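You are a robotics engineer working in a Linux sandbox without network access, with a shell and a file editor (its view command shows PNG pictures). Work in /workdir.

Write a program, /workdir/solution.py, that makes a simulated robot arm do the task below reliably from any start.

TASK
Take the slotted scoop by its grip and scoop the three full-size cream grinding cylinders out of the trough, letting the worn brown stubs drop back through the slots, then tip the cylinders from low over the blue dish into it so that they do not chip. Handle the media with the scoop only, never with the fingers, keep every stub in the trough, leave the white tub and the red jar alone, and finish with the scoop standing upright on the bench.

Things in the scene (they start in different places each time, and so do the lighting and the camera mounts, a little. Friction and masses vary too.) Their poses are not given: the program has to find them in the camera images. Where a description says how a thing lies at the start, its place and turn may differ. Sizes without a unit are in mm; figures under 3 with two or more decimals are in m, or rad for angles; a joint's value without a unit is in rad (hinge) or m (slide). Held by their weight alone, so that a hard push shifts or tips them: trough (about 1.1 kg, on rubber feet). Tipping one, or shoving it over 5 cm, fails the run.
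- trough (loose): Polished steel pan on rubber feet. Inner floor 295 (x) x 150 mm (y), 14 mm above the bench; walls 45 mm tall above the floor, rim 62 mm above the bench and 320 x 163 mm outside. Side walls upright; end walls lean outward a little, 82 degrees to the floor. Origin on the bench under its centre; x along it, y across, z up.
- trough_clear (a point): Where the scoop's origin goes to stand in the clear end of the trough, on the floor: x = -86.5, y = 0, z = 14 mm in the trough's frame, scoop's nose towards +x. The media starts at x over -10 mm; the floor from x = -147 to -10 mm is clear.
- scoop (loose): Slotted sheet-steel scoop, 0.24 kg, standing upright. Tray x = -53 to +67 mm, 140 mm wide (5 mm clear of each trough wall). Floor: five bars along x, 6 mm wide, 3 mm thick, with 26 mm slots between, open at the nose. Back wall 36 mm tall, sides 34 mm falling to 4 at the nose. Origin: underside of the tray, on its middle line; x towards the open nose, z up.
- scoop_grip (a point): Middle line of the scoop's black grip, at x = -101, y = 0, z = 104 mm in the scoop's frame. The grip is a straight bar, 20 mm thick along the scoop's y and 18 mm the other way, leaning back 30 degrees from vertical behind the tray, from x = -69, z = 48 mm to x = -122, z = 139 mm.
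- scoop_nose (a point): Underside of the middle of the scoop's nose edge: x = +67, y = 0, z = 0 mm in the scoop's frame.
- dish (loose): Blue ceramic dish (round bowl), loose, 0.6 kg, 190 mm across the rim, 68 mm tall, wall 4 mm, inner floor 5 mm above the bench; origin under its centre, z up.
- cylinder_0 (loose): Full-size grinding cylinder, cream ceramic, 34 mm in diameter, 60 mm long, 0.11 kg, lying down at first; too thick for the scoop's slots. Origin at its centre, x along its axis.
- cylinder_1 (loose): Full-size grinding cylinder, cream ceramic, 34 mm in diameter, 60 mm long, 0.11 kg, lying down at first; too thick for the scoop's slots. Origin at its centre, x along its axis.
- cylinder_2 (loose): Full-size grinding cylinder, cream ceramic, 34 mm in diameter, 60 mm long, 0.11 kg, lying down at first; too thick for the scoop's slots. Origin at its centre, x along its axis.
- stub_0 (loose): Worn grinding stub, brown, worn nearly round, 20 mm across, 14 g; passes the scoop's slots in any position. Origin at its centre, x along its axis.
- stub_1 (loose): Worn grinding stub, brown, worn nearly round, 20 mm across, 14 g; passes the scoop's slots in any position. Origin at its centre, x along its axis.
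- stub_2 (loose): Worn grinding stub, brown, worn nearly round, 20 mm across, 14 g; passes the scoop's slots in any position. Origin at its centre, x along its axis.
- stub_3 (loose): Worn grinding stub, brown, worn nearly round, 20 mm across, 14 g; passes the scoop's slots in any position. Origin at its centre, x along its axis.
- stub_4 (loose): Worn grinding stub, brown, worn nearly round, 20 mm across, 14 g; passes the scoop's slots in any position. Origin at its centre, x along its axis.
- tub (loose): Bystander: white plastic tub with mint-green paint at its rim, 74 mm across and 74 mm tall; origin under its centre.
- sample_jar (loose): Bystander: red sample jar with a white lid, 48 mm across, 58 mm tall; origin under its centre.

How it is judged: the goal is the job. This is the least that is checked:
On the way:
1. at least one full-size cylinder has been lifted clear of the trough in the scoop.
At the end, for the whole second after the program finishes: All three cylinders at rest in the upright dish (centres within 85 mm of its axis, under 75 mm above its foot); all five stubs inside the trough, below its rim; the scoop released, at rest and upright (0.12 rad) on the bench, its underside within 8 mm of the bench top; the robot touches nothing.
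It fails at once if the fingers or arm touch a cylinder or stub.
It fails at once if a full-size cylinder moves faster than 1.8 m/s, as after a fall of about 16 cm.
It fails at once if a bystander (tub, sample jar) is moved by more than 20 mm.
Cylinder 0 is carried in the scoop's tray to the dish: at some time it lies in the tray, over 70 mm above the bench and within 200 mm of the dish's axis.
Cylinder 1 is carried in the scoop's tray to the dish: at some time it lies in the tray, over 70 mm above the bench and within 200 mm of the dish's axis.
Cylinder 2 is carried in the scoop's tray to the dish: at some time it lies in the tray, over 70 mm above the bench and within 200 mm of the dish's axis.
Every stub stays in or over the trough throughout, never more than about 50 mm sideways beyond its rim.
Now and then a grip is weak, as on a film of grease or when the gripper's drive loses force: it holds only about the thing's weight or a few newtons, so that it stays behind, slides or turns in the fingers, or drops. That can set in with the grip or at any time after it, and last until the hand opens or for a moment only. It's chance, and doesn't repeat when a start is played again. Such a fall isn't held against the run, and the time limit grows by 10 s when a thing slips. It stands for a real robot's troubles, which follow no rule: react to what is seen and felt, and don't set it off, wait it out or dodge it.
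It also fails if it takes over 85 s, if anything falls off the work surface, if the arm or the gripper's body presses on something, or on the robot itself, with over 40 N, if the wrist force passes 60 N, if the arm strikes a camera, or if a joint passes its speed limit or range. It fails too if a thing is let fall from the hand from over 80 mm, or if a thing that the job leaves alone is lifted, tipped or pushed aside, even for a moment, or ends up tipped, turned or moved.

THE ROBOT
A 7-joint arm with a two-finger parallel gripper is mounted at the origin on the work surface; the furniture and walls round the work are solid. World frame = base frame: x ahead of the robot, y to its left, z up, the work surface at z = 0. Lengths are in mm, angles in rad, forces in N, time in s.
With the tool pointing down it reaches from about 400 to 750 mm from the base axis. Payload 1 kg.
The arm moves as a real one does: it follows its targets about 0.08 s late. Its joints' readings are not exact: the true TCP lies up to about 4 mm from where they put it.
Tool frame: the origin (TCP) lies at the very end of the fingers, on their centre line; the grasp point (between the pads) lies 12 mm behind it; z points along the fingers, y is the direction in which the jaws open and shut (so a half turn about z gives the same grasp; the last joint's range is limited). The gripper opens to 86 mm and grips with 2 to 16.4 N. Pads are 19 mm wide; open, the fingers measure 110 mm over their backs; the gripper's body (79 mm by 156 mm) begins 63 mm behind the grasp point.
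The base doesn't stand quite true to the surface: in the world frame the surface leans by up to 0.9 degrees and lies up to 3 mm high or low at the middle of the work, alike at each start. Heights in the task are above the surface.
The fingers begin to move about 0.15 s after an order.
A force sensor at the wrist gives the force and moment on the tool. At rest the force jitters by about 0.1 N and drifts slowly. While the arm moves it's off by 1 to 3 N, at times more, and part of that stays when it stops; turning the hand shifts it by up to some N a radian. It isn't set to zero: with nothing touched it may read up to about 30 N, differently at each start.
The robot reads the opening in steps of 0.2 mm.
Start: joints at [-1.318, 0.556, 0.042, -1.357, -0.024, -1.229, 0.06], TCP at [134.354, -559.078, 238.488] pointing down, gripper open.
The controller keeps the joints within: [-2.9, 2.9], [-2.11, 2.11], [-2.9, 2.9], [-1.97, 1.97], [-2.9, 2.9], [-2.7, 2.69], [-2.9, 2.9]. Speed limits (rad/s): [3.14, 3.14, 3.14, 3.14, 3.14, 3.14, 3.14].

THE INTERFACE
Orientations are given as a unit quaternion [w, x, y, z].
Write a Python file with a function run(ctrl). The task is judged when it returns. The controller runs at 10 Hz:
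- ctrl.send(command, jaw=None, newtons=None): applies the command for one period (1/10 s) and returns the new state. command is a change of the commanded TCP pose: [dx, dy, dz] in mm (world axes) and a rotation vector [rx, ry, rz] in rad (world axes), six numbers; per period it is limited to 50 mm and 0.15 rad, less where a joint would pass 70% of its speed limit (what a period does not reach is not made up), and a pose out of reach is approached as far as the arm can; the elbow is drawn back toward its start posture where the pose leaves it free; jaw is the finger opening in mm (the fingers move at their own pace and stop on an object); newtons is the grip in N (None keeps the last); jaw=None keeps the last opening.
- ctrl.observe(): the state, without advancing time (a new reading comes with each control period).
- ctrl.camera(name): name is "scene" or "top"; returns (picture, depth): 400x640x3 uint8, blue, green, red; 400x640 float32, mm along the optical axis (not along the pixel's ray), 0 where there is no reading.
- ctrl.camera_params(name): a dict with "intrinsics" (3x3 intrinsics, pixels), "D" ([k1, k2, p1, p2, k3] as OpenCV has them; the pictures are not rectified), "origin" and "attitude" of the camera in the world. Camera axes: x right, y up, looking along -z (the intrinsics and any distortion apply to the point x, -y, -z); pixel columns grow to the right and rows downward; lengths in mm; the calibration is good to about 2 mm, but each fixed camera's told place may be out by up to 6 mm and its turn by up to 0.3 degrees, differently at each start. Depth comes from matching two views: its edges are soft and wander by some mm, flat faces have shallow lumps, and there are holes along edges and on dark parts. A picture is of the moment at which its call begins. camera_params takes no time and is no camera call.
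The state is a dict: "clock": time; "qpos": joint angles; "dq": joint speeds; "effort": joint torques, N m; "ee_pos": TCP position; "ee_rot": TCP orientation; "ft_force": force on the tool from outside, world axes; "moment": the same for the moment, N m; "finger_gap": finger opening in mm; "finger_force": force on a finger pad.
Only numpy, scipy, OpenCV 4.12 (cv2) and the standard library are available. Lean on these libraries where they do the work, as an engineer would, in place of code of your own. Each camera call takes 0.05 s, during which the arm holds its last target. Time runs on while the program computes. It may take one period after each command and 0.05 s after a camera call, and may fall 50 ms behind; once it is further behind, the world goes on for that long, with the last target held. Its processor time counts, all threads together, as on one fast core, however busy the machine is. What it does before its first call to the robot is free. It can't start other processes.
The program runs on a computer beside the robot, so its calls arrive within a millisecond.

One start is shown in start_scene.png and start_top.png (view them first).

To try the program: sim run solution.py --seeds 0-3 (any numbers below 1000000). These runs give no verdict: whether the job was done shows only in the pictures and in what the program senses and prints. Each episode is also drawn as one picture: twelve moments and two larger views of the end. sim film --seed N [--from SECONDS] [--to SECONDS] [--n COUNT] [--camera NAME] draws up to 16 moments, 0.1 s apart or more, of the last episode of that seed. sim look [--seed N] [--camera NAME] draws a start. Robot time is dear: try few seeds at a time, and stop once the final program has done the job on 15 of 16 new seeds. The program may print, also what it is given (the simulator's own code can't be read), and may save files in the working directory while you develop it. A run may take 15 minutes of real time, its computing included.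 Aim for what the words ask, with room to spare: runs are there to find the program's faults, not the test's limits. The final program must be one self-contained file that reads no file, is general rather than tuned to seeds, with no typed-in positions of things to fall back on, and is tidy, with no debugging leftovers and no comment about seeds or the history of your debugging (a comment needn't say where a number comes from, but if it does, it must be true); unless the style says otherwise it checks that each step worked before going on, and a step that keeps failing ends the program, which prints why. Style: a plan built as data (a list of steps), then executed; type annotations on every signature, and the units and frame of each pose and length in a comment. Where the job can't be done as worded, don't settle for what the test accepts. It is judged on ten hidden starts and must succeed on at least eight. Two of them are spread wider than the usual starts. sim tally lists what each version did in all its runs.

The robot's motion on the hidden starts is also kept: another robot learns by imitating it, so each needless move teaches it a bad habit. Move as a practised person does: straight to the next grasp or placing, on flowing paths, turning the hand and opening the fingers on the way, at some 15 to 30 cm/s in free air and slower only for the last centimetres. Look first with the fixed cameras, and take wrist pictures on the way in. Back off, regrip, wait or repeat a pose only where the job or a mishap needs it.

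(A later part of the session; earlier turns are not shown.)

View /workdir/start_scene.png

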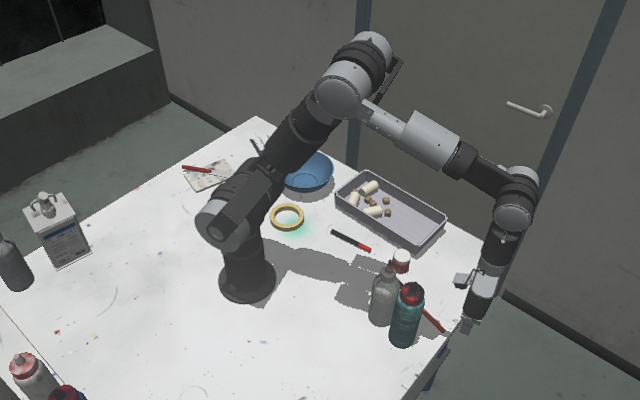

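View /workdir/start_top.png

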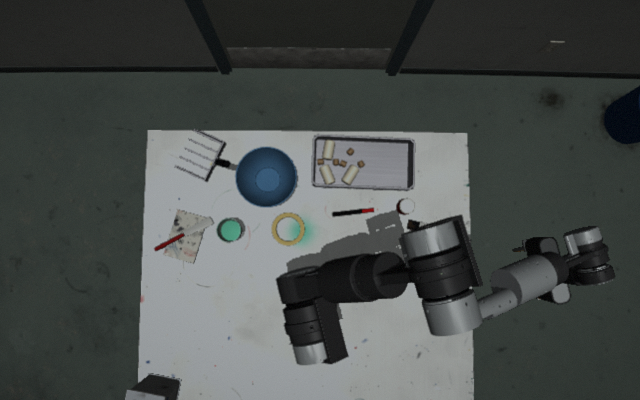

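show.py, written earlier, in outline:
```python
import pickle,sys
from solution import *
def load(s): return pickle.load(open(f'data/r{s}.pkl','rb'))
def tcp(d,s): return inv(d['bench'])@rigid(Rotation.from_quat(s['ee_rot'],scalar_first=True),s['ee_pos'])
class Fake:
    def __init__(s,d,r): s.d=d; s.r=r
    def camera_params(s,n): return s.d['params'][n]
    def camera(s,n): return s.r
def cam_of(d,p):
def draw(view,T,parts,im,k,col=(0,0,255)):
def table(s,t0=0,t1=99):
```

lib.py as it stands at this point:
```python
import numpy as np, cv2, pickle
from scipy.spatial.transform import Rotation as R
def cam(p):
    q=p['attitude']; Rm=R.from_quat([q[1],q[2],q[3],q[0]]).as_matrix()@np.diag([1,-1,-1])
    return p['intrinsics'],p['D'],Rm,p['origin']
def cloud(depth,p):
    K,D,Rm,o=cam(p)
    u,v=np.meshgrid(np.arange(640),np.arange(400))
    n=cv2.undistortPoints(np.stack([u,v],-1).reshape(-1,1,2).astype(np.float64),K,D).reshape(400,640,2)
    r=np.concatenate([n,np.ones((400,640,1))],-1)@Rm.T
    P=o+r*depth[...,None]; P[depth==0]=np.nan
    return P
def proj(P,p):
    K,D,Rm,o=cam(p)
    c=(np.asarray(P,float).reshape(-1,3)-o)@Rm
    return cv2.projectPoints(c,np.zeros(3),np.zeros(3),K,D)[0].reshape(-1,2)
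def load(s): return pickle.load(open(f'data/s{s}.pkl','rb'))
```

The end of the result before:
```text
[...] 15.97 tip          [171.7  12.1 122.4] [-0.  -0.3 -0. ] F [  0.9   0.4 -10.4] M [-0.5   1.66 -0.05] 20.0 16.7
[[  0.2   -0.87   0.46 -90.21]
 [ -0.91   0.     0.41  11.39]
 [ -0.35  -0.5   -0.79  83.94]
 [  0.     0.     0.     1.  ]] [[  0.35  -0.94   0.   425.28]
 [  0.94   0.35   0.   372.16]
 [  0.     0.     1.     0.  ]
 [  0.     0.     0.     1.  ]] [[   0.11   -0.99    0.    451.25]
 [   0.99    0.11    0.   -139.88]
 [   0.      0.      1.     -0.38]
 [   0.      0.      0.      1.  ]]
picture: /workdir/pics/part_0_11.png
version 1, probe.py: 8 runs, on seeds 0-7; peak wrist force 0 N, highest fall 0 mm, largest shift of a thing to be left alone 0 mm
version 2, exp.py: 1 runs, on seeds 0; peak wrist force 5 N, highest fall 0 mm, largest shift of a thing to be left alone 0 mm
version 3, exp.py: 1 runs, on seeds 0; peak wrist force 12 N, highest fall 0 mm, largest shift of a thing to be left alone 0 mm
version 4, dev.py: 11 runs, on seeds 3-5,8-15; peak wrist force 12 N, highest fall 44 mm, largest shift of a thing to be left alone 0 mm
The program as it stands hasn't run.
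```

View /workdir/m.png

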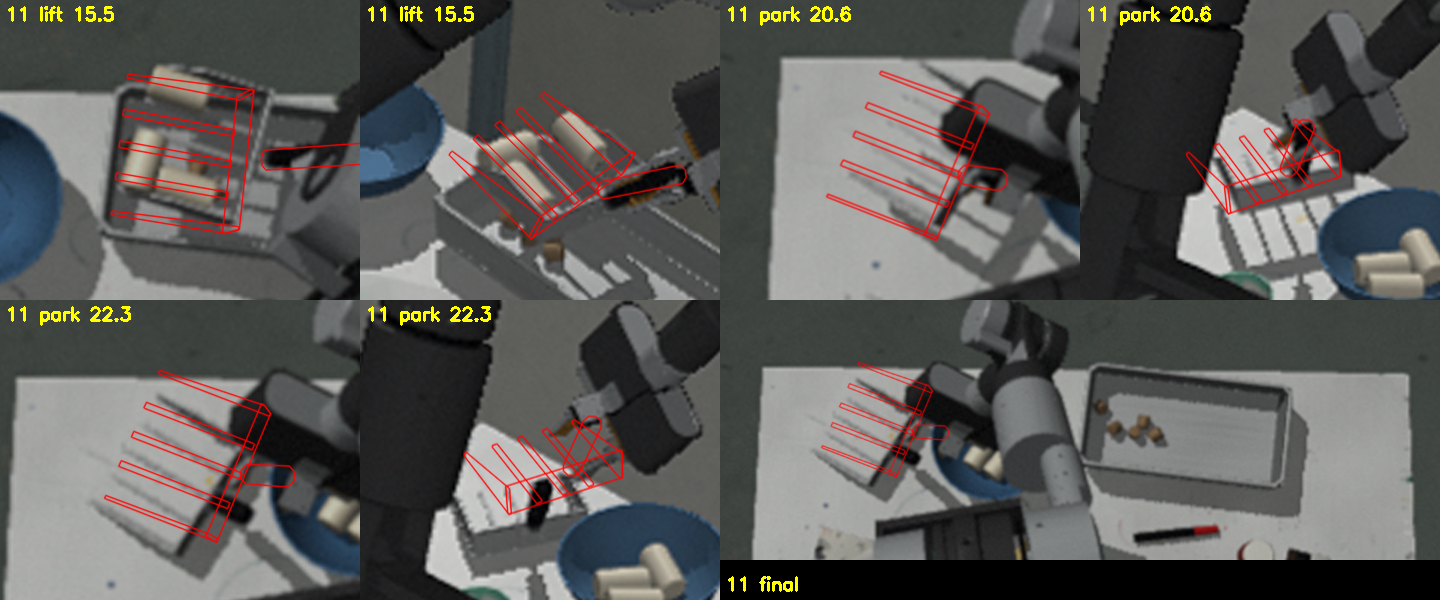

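```bash
cd /workdir; cat > t3.py <<'E'
from show import *
tiles=[]
for s in [3,4,5,8,9,10,11,12,13,15]:
    d=load(s)
    for p in d['pics']:
        if 'lift' not in p[0]: continue
        c=cam_of(d,p); i=p[4]; S=tcp(d,p[2])@inv(i['grip']); P=c.cloud()
        Q=apply(inv(i['trough']),P); m=(abs(Q[...,0])<150)&(abs(Q[...,1])<80)&(Q[...,2]>5)&(Q[...,2]<60)
        f=cv2.GaussianBlur(c.bgr.astype(np.float32),(0,0),.6)+1
        br=np.log(f[...,2]/f[...,0]); rg=np.log(f[...,2]/f[...,1]); b0,g0=np.median(br[m]),np.median(rg[m]); br-=b0; rg-=g0
        brown=(br>.42)&(rg>.16); cream=(br>.13)&(rg<.3*br+.0)&~ndimage.binary_dilation(brown)
        L=apply(inv(S),P); lab,n=ndimage.label(brown)
        u=c.project(apply(S,[10,0,20])); out=[]
        for k in range(1,n+1):
            mm=lab==k; v=np.argwhere(mm).mean(0)[::-1]
            if np.linalg.norm(v-u)<32 and mm.sum()>2: out.append((int(mm.sum()),round(float(np.nanmedian(L[mm][:,2]))),round(float(np.nanmedian(L[mm][:,0])))))
        near=np.linalg.norm(np.stack(np.indices(br.shape)[::-1],-1)-u,axis=-1)<35
        print(s,p[1],round(b0,2),round(g0,2),'cream',(cream&near).sum(),np.nanpercentile(L[cream&near][:,2],[5,25,50,95]).round(),np.percentile(br[cream&near],[25,50,75]),np.percentile(rg[cream&near],[50]),out)
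        im=c.bgr.copy(); im[cream]=(0,255,0); im[brown]=(0,0,255)
        z=cv2.applyColorMap(np.clip(np.nan_to_num(P[...,2])*1.6,0,255).astype(np.uint8),cv2.COLORMAP_TURBO)
        tiles+=[cv2.resize(cv2.getRectSubPix(a,(100,80),tuple(map(float,u.round()))),None,fx=3,fy=3,interpolation=cv2.INTER_NEAREST) for a in (c.bgr,im,z)]
cv2.imwrite('m.png',np.vstack([np.hstack(tiles[i:i+6]) for i in range(0,42,6)]))
E
python3 t3.py 2>&1 | grep -v Warn
```

View /workdir/m.png

View /workdir/pics/film_15_11.png

```text
  return np.nanmean(a, axis, out=out, keepdims=keepdims)
3 top 0.0 0.03 cream 596 [-14.  12.  21.  31.] [0.15 0.15 0.16] [0.01] [(21, -88, 37), (3, -61, -59), (10, -62, -56)]
3 scene -0.01 0.01 cream 302 [-4. 18. 28. 34.] [0.13 0.13 0.14] [0.01] []
4 top -0.02 0.02 cream 417 [-26.   1.  11.  24.] [0.15 0.18 0.19] [0.01] [(6, -87, 5), (7, -84, 39)]
4 scene -0.01 0.02 cream 263 [-8.  8. 16. 28.] [0.14 0.15 0.16] [0.01] []
5 top 0.04 0.06 cream 314 [-15.   2.  10.  26.] [0.17 0.19 0.2 ] [0.01] [(4, -54, -15), (12, -86, 34)]
5 scene 0.03 0.05 cream 290 [-17.   3.  14.  27.] [0.14 0.15 0.16] [0.] []
8 top 0.0 -0.01 cream 210 [-23.  -2.   8.  23.] [0.18 0.19 0.23] [0.03] [(13, -41, -73), (16, -85, 31), (5, -60, 22)]
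8 scene 0.04 0.02 cream 173 [-10.  -0.   5.  19.] [0.15 0.17 0.18] [0.04] []
9 top -0.02 -0.03 cream 73 [-9.  8. 15. 27.] [0.14 0.14 0.15] [0.04] [(17, -73, 31), (18, -84, 26), (7, -50, 22)]
Traceback (most recent call last):
  File "/workdir/t3.py", line 18, in <module>
    print(s,p[1],round(b0,2),round(g0,2),'cream',(cream&near).sum(),np.nanpercentile(L[cream&near][:,2],[5,25,50,95]).round(),np.percentile(br[cream&near],[25,50,75]),np.percentile(rg[cream&near],[50]),out)
                                                                                                                              ~~~~~~~~~~~~~^^^^^^^^^^^^^^^^^^^^^^^^^^^
IndexError: index -1 is out of bounds for axis 0 with size 0
```

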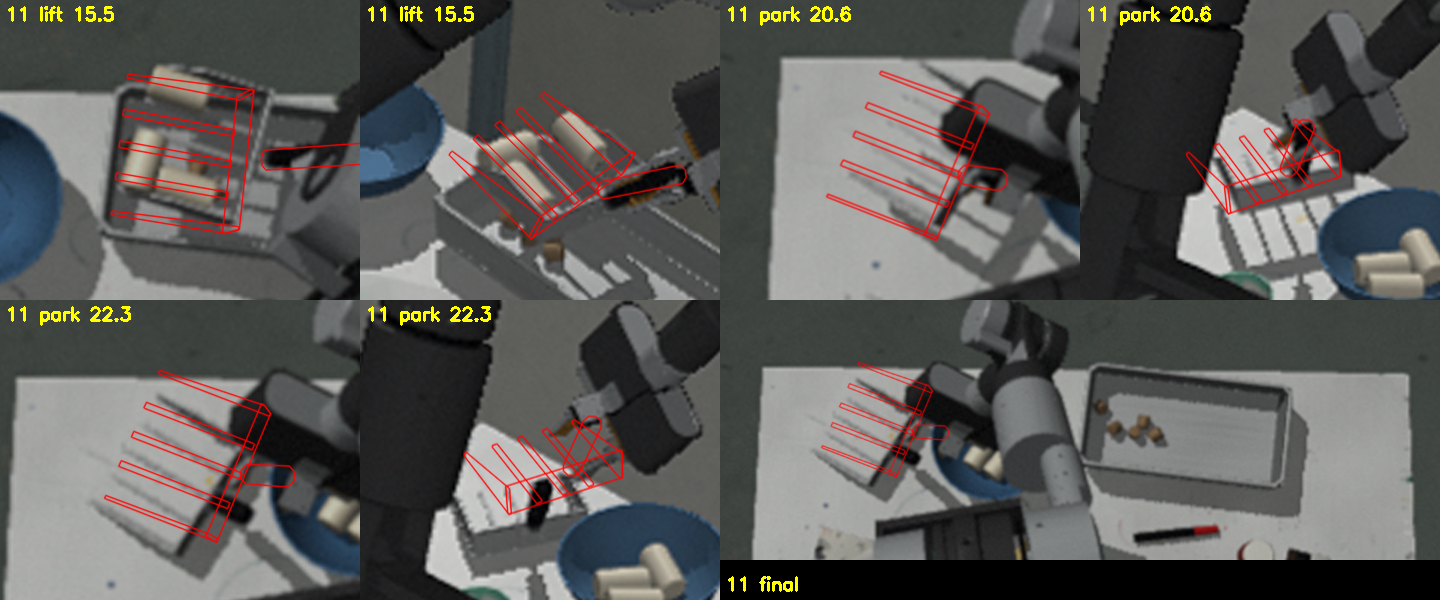

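```text
The path /workdir/pics/film_15_11.png does not exist. Please provide a valid path.
```

```bash
cd /workdir; sed -i 's/brown=(br>.42)&(rg>.16); cream=(br>.13)&(rg<.3\*br+.0)&~ndimage.binary_dilation(brown)/brown=(br>.2)\&(rg>.085)\&(rg>.3*br); cream=ndimage.binary_opening((br>.07)\&(rg<.3*br)\&~ndimage.binary_dilation(brown),np.ones((2,2)))/' t3.py; python3 t3.py 2>&1 | grep -v "Warn\|nanmean"; ls pics | grep _11
```

View /workdir/m.png

```text
  if np.linalg.norm(v-u)<32 and mm.sum()>2: out.append((int(mm.sum()),round(float(np.nanmedian(L[mm][:,2]))),round(float(np.nanmedian(L[mm][:,0])))))
3 top 0.0 0.03 cream 719 [-15.  11.  20.  31.] [0.14 0.15 0.16] [0.01] [(37, -87, 37), (42, -56, -36), (26, -60, -55)]
3 scene -0.01 0.01 cream 620 [-8. 11. 22. 33.] [0.12 0.13 0.13] [0.01] [(33, -85, 25), (42, -65, -32)]
Traceback (most recent call last):
  File "/workdir/t3.py", line 16, in <module>
    if np.linalg.norm(v-u)<32 and mm.sum()>2: out.append((int(mm.sum()),round(float(np.nanmedian(L[mm][:,2]))),round(float(np.nanmedian(L[mm][:,0])))))
                                                                        ~~~~~^^^^^^^^^^^^^^^^^^^^^^^^^^^^^^^^^
ValueError: cannot convert float NaN to integer
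film_21_11.png
part_0_11.png
```

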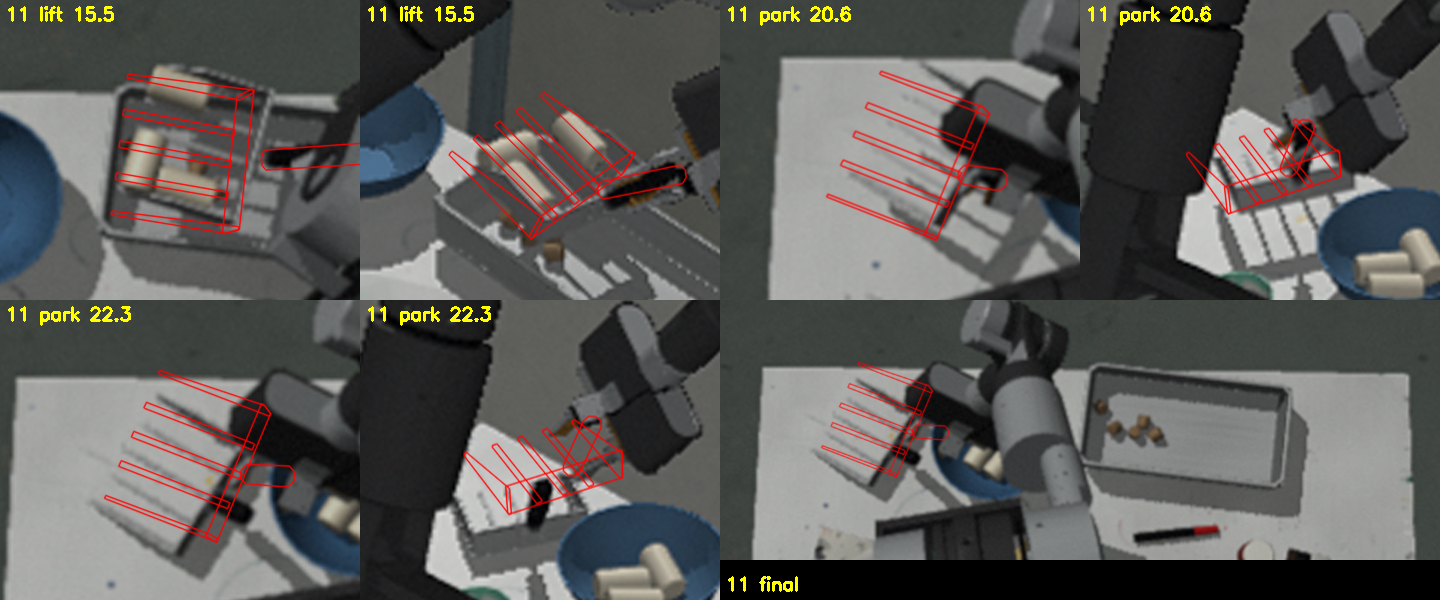

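```bash
cd /workdir; sed -i 's/round(float(np.nanmedian(L\[mm\]\[:,2\]))),round(float(np.nanmedian(L\[mm\]\[:,0\])))/float(np.round(np.nanmedian(L[mm][:,2]))),float(np.round(np.nanmedian(L[mm][:,0])))/' t3.py; python3 -W ignore t3.py && echo OK
```

```text
3 top 0.0 0.03 cream 719 [-15.  11.  20.  31.] [0.14 0.15 0.16] [0.01] [(37, -87.0, 37.0), (42, -56.0, -36.0), (26, -60.0, -55.0)]
3 scene -0.01 0.01 cream 620 [-8. 11. 22. 33.] [0.12 0.13 0.13] [0.01] [(33, -85.0, 25.0), (42, -65.0, -32.0)]
4 top -0.02 0.02 cream 633 [-18.   5.  12.  24.] [0.12 0.15 0.19] [0.] [(4, nan, nan), (9, -72.0, -18.0), (9, -30.0, -39.0), (4, -56.0, -2.0), (18, -86.0, 5.0), (29, -85.0, 40.0)]
4 scene -0.01 0.02 cream 644 [-662.   -8.   13.   28.] [0.08 0.12 0.15] [-0.] [(15, -71.0, 31.0), (12, -60.0, 5.0), (18, -47.0, -65.0), (27, -49.0, -64.0)]
5 top 0.04 0.06 cream 400 [-18.   0.  10.  26.] [0.13 0.18 0.2 ] [0.01] [(13, -82.0, 3.0), (15, -60.0, -21.0), (28, -86.0, 32.0)]
5 scene 0.03 0.05 cream 428 [-21.   3.  16.  28.] [0.12 0.14 0.15] [0.] [(32, -81.0, 28.0), (13, -53.0, -62.0), (7, -66.0, -29.0)]
8 top 0.0 -0.01 cream 250 [-18.  -1.  10.  23.] [0.11 0.18 0.2 ] [0.02] [(25, -39.0, -71.0), (6, -26.0, 42.0), (5, -36.0, -44.0), (40, -80.0, 29.0), (10, -46.0, -14.0), (5, 14.0, -27.0), (4, -27.0, -11.0), (3, nan, nan)]
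8 scene 0.04 0.02 cream 1367 [-737. -644. -582.   15.] [0.08 0.08 0.09] [0.] [(5, -44.0, 28.0), (6, -33.0, -69.0)]
9 top -0.02 -0.03 cream 107 [-8.  7. 13. 27.] [0.09 0.12 0.15] [0.03] [(35, -68.0, 32.0), (31, -83.0, 26.0), (11, -60.0, -18.0), (7, -62.0, -58.0), (14, -53.0, 20.0)]
9 scene -0.04 -0.03 cream 1047 [-740. -663. -571. -489.] [0.07 0.08 0.08] [0.01] [(3, nan, nan), (39, -76.0, 2.0), (36, -51.0, -64.0)]
10 top -0.03 -0.0 cream 744 [-123.   -9.    5.   18.] [0.17 0.21 0.22] [0.06] [(33, -49.0, -49.0), (24, -76.0, 42.0), (10, -35.0, -48.0), (27, -38.0, -12.0)]
10 scene 0.0 0.0 cream 1903 [-757. -657. -580.   15.] [0.09 0.1  0.16] [0.] [(26, -47.0, -65.0), (18, -65.0, -3.0), (31, -54.0, -62.0)]
11 top -0.01 -0.01 cream 297 [-45. -15.  -3.  10.] [0.14 0.17 0.18] [0.05] [(10, -88.0, 32.0), (28, -69.0, -39.0), (6, -21.0, -51.0)]
11 scene -0.01 -0.01 cream 279 [-230.  -14.   -5.    6.] [0.14 0.15 0.15] [0.04] [(22, 94.0, -90.0), (32, -70.0, -4.0), (20, -50.0, -40.0)]
12 top -0.02 -0.02 cream 279 [-23.  -2.  11.  25.] [0.1  0.13 0.15] [0.03] [(27, -84.0, 35.0), (78, -77.0, 23.0), (3, -26.0, -39.0)]
Traceback (most recent call last):
  File "/workdir/t3.py", line 18, in <module>
    print(s,p[1],round(b0,2),round(g0,2),'cream',(cream&near).sum(),np.nanpercentile(L[cream&near][:,2],[5,25,50,95]).round(),np.percentile(br[cream&near],[25,50,75]),np.percentile(rg[cream&near],[50]),out)
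                                                                                                                              ~~~~~~~~~~~~~^^^^^^^^^^^^^^^^^^^^^^^^^^^
IndexError: index -1 is out of bounds for axis 0 with size 0
```

```bash
cd /workdir; cat > t4.py <<'E'
from show import *
import lib,glob
def starts():
    for s in range(8):
        d=lib.load(s); yield s,dict(params={'top':d['top_p'],'scene':d['scene_p']}),d['top'][0],d['scene'][0]
    for f in sorted(glob.glob('data/r*.pkl')):
        s=f[6:-4]
        if '_' in s or int(s)<8: continue
        d=load(s); yield int(s),d,d['pics'][0][3],d['pics'][1][3]
def cams(d,a,b):
    out=[]
    for n,r in(('top',a),('scene',b)):
        c=Camera(Fake(d,r),n); c.pose=inv(bench_pose(bench_plane(c)))@c.pose; out.append(c)
    return out
if __name__=='__main__':
  rows=[]
  for s,d,a,b in starts():
    top,sc=cams(d,a,b); P=top.cloud()
    if s==14:
        z=cv2.applyColorMap(np.clip(np.nan_to_num(P[...,2])*3,0,255).astype(np.uint8),cv2.COLORMAP_TURBO); cv2.imwrite('m.png',cv2.resize(z[100:260,130:520],None,fx=3,fy=3,interpolation=cv2.INTER_NEAREST)); continue
    T=find_trough(top,P[::2,::2]); Q=apply(inv(T),P); m=(abs(Q[...,0])<135)&(abs(Q[...,1])<58)&(Q[...,2]<60)
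    print(s,[int((m&(Q[...,2]>z)).sum()) for z in(30,33,36,39)],[int((m&(Q[...,0]<-10)&(Q[...,2]>z)).sum()) for z in(30,33,36,39)],end=' ')
    if 'pics' in d:
        p=d['pics'][-2]; c=cam_of(d,p); Q=apply(inv(p[4]['trough']),c.cloud()); m=(abs(Q[...,0])<135)&(abs(Q[...,1])<58)&(Q[...,2]<60)
        print('final',m.sum(),[int((m&(Q[...,2]>z)).sum()) for z in(30,33,36,39)],end='')
    print()
E
python3 -W ignore t4.py
```

View /workdir/m.png

View /workdir/pics/film_21_11.png

```text
0 [508, 420, 357, 288] [0, 0, 0, 0] 
1 [526, 438, 368, 300] [0, 0, 0, 0] 
2 [430, 358, 281, 204] [0, 0, 0, 0] 
3 [417, 354, 318, 259] [0, 0, 0, 0] 
4 [492, 439, 372, 291] [0, 0, 0, 0] 
5 [520, 431, 369, 294] [0, 0, 0, 0] 
Traceback (most recent call last):
  File "/workdir/t4.py", line 21, in <module>
    T=find_trough(top,P[::2,::2]); Q=apply(inv(T),P); m=(abs(Q[...,0])<135)&(abs(Q[...,1])<58)&(Q[...,2]<60)
  File "/workdir/solution.py", line 206, in find_trough
    raise Failed("the trough with its media is not in sight")
solution.Failed: the trough with its media is not in sight
```

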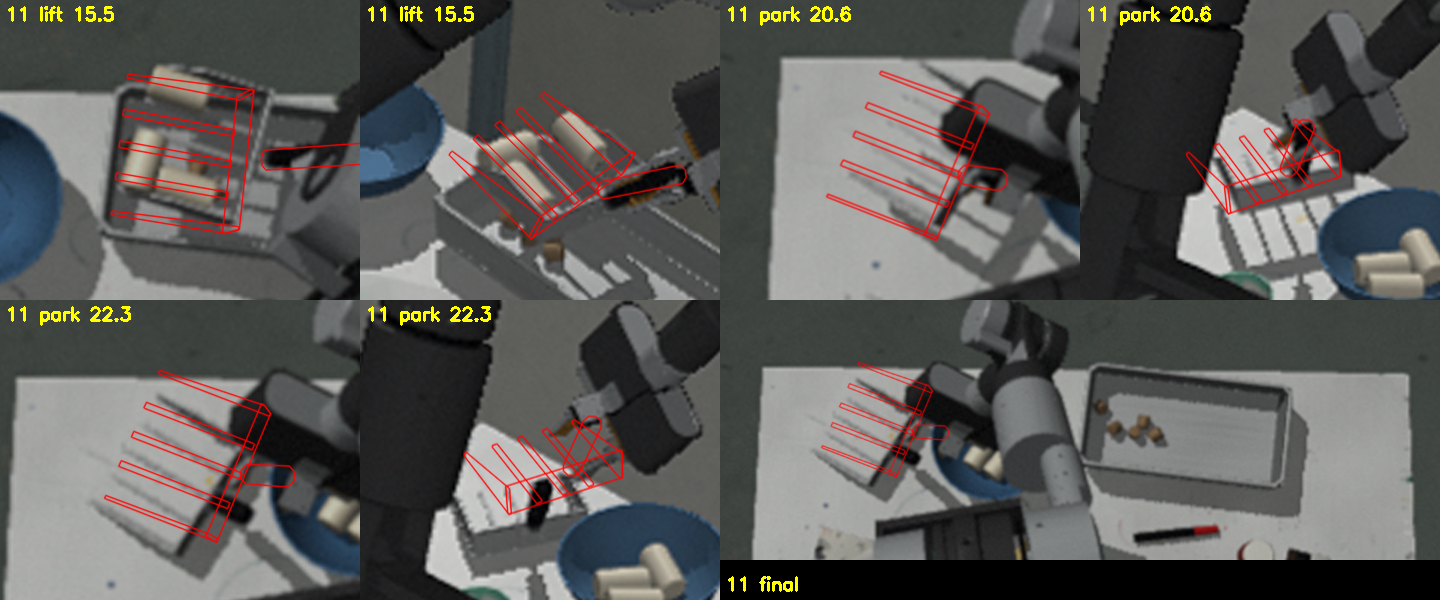

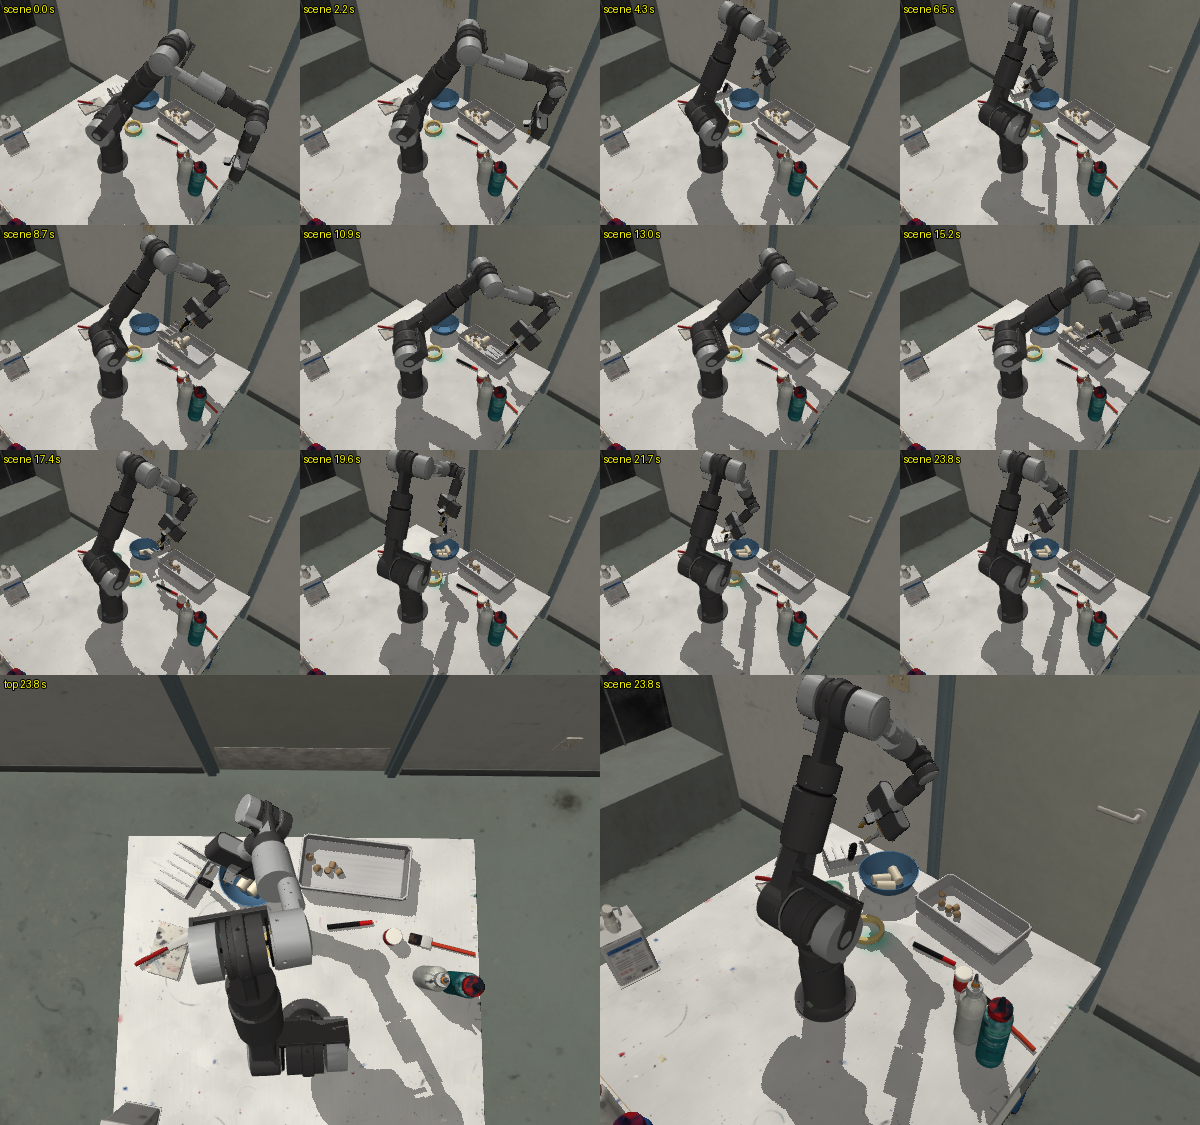

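```bash
cd /workdir; rm m.png; cat > t5.py <<'E'
from t4 import *
rows=[]
for s,d,a,b in starts():
    if s not in (1,3,6,14): continue
    t=[]
    for c in cams(d,a,b):
        X,Y=np.meshgrid(np.arange(620,260,-2.),np.arange(220,-580,-2.),indexing='ij')
        uv=c.project(np.stack([X,Y,0*X+45],-1)).astype(np.float32); z=cv2.remap(c.cloud()[...,2].astype(np.float32),uv,None,cv2.INTER_NEAREST)
        im=cv2.applyColorMap(np.clip(np.nan_to_num(z)*3+20,0,255).astype(np.uint8),cv2.COLORMAP_TURBO); im[np.isnan(z)]=0
        t.append(im)
        if c.name=='top': t.append(cv2.remap(c.bgr,uv,None,cv2.INTER_LINEAR))
    rows.append(np.hstack(t))
cv2.imwrite('m.png',np.vstack(rows))
E
python3 -W ignore t5.py
```

View /workdir/m.png

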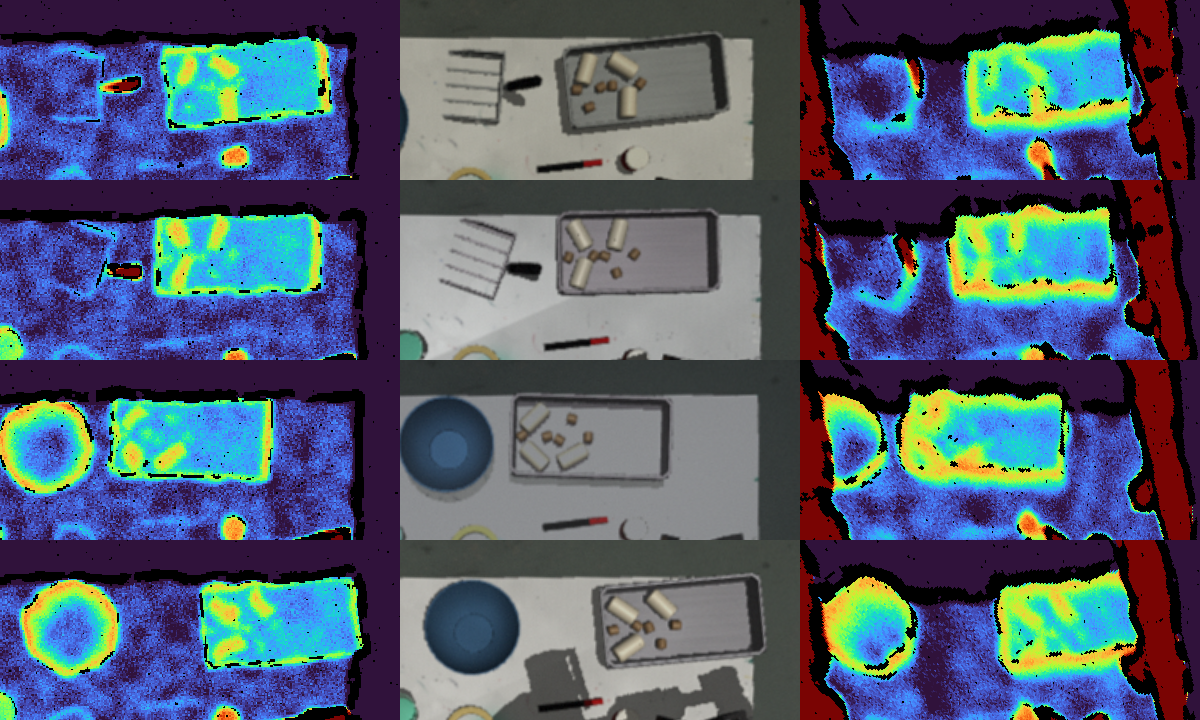

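```bash
cd /workdir; cat > t6.py <<'E'
from t4 import *
for s,d,a,b in starts():
    top,sc=cams(d,a,b)
    try: T=find_trough(top,top.cloud())
    except Failed: continue
    print(s,end=' ')
    for c in (top,sc):
        Q=apply(inv(T),c.cloud()); m=(abs(Q[...,0])<145)&(abs(Q[...,1])<70)&(Q[...,2]<60)&(Q[...,2]>0)
        f=cv2.GaussianBlur(c.bgr.astype(np.float32),(0,0),.6)+8
        br=np.log(f[...,2]/f[...,0]); rg=np.log(f[...,2]/f[...,1]); br-=np.median(br[m]); rg-=np.median(rg[m])
        k=np.sort(rg[m])[-50]; st=m&(rg>=k); cy=m&(Q[...,2]>40)&(Q[...,0]>0)&(abs(Q[...,1])<55)&(Q[...,0]<130)&~ndimage.binary_dilation(m&(rg>.7*k),iterations=2)
        print(c.name,'stub',np.array([k,np.median(rg[st]),np.median(br[st])]),'cyl rg',np.percentile(rg[cy],[50,98]),'br',np.percentile(br[cy],[50,98]),end=' | ')
    print()
E
python3 -W ignore t6.py
```

```text
0 top stub [0.19 0.2  0.47] cyl rg [0.05 0.05] br [0.17 0.18] | scene stub [0.14 0.14 0.34] cyl rg [0.04 0.04] br [0.14 0.14] | 
1 top stub [0.21 0.22 0.5 ] cyl rg [0.06 0.07] br [0.18 0.2 ] | scene stub [0.18 0.18 0.41] cyl rg [0.05 0.06] br [0.15 0.16] | 
2 top stub [0.18 0.19 0.46] cyl rg [0.04 0.05] br [0.15 0.16] | scene stub [0.15 0.16 0.38] cyl rg [0.03 0.04] br [0.13 0.14] | 
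3 top stub [0.14 0.15 0.43] cyl rg [0.   0.01] br [0.14 0.15] | scene stub [0.12 0.13 0.37] cyl rg [0.   0.01] br [0.12 0.13] | 
4 top stub [0.16 0.17 0.5 ] cyl rg [-0.05  0.01] br [-0.    0.18] | scene stub [0.13 0.13 0.39] cyl rg [-0.04  0.01] br [0.06 0.15] | 
5 top stub [0.19 0.19 0.51] cyl rg [-0.05  0.03] br [-0.02  0.21] | scene stub [0.13 0.13 0.41] cyl rg [-0.07  0.01] br [-0.02  0.14] | 
6 top stub [0.16 0.16 0.4 ] cyl rg [-0.    0.04] br [0.02 0.15] | scene stub [0.11 0.12 0.35] cyl rg [-0.03  0.  ] br [0.04 0.13] | 
7 top stub [0.2  0.21 0.46] cyl rg [0.01 0.06] br [0.04 0.16] | scene stub [0.16 0.16 0.35] cyl rg [0.01 0.05] br [0.05 0.13] | 
10 top stub [0.18 0.19 0.47] cyl rg [0.04 0.06] br [0.19 0.22] | scene stub [0.14 0.15 0.37] cyl rg [0.04 0.05] br [0.17 0.18] | 
11 top stub [0.19 0.2  0.47] cyl rg [0.05 0.05] br [0.16 0.18] | scene stub [0.15 0.16 0.39] cyl rg [0.04 0.04] br [0.14 0.15] | 
12 top stub [0.18 0.19 0.45] cyl rg [0.01 0.05] br [0.06 0.17] | scene stub [0.16 0.17 0.35] cyl rg [0.04 0.07] br [0.11 0.14] | 
13 top stub [0.19 0.2  0.39] cyl rg [0.07 0.08] br [0.15 0.16] | scene stub [0.19 0.2  0.4 ] cyl rg [0.07 0.07] br [0.14 0.14] | 
14 top stub [0.18 0.18 0.48] cyl rg [0.03 0.04] br [0.17 0.19] | scene stub [0.13 0.14 0.35] cyl rg [0.03 0.03] br [0.15 0.15] | 
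15 top stub [0.17 0.17 0.41] cyl rg [0.   0.04] br [0.01 0.16] | scene stub [0.16 0.17 0.4 ] cyl rg [-0.02  0.04] br [0.01 0.14] | 
8 top stub [0.27 0.27 0.59] cyl rg [-0.    0.12] br [0.03 0.28] | scene stub [0.15 0.16 0.37] cyl rg [-0.05  0.04] br [0.02 0.15] | 
9 top stub [0.2  0.21 0.48] cyl rg [0.01 0.07] br [0.06 0.19] | scene stub [0.18 0.19 0.42] cyl rg [0.02 0.06] br [0.08 0.16] |
```

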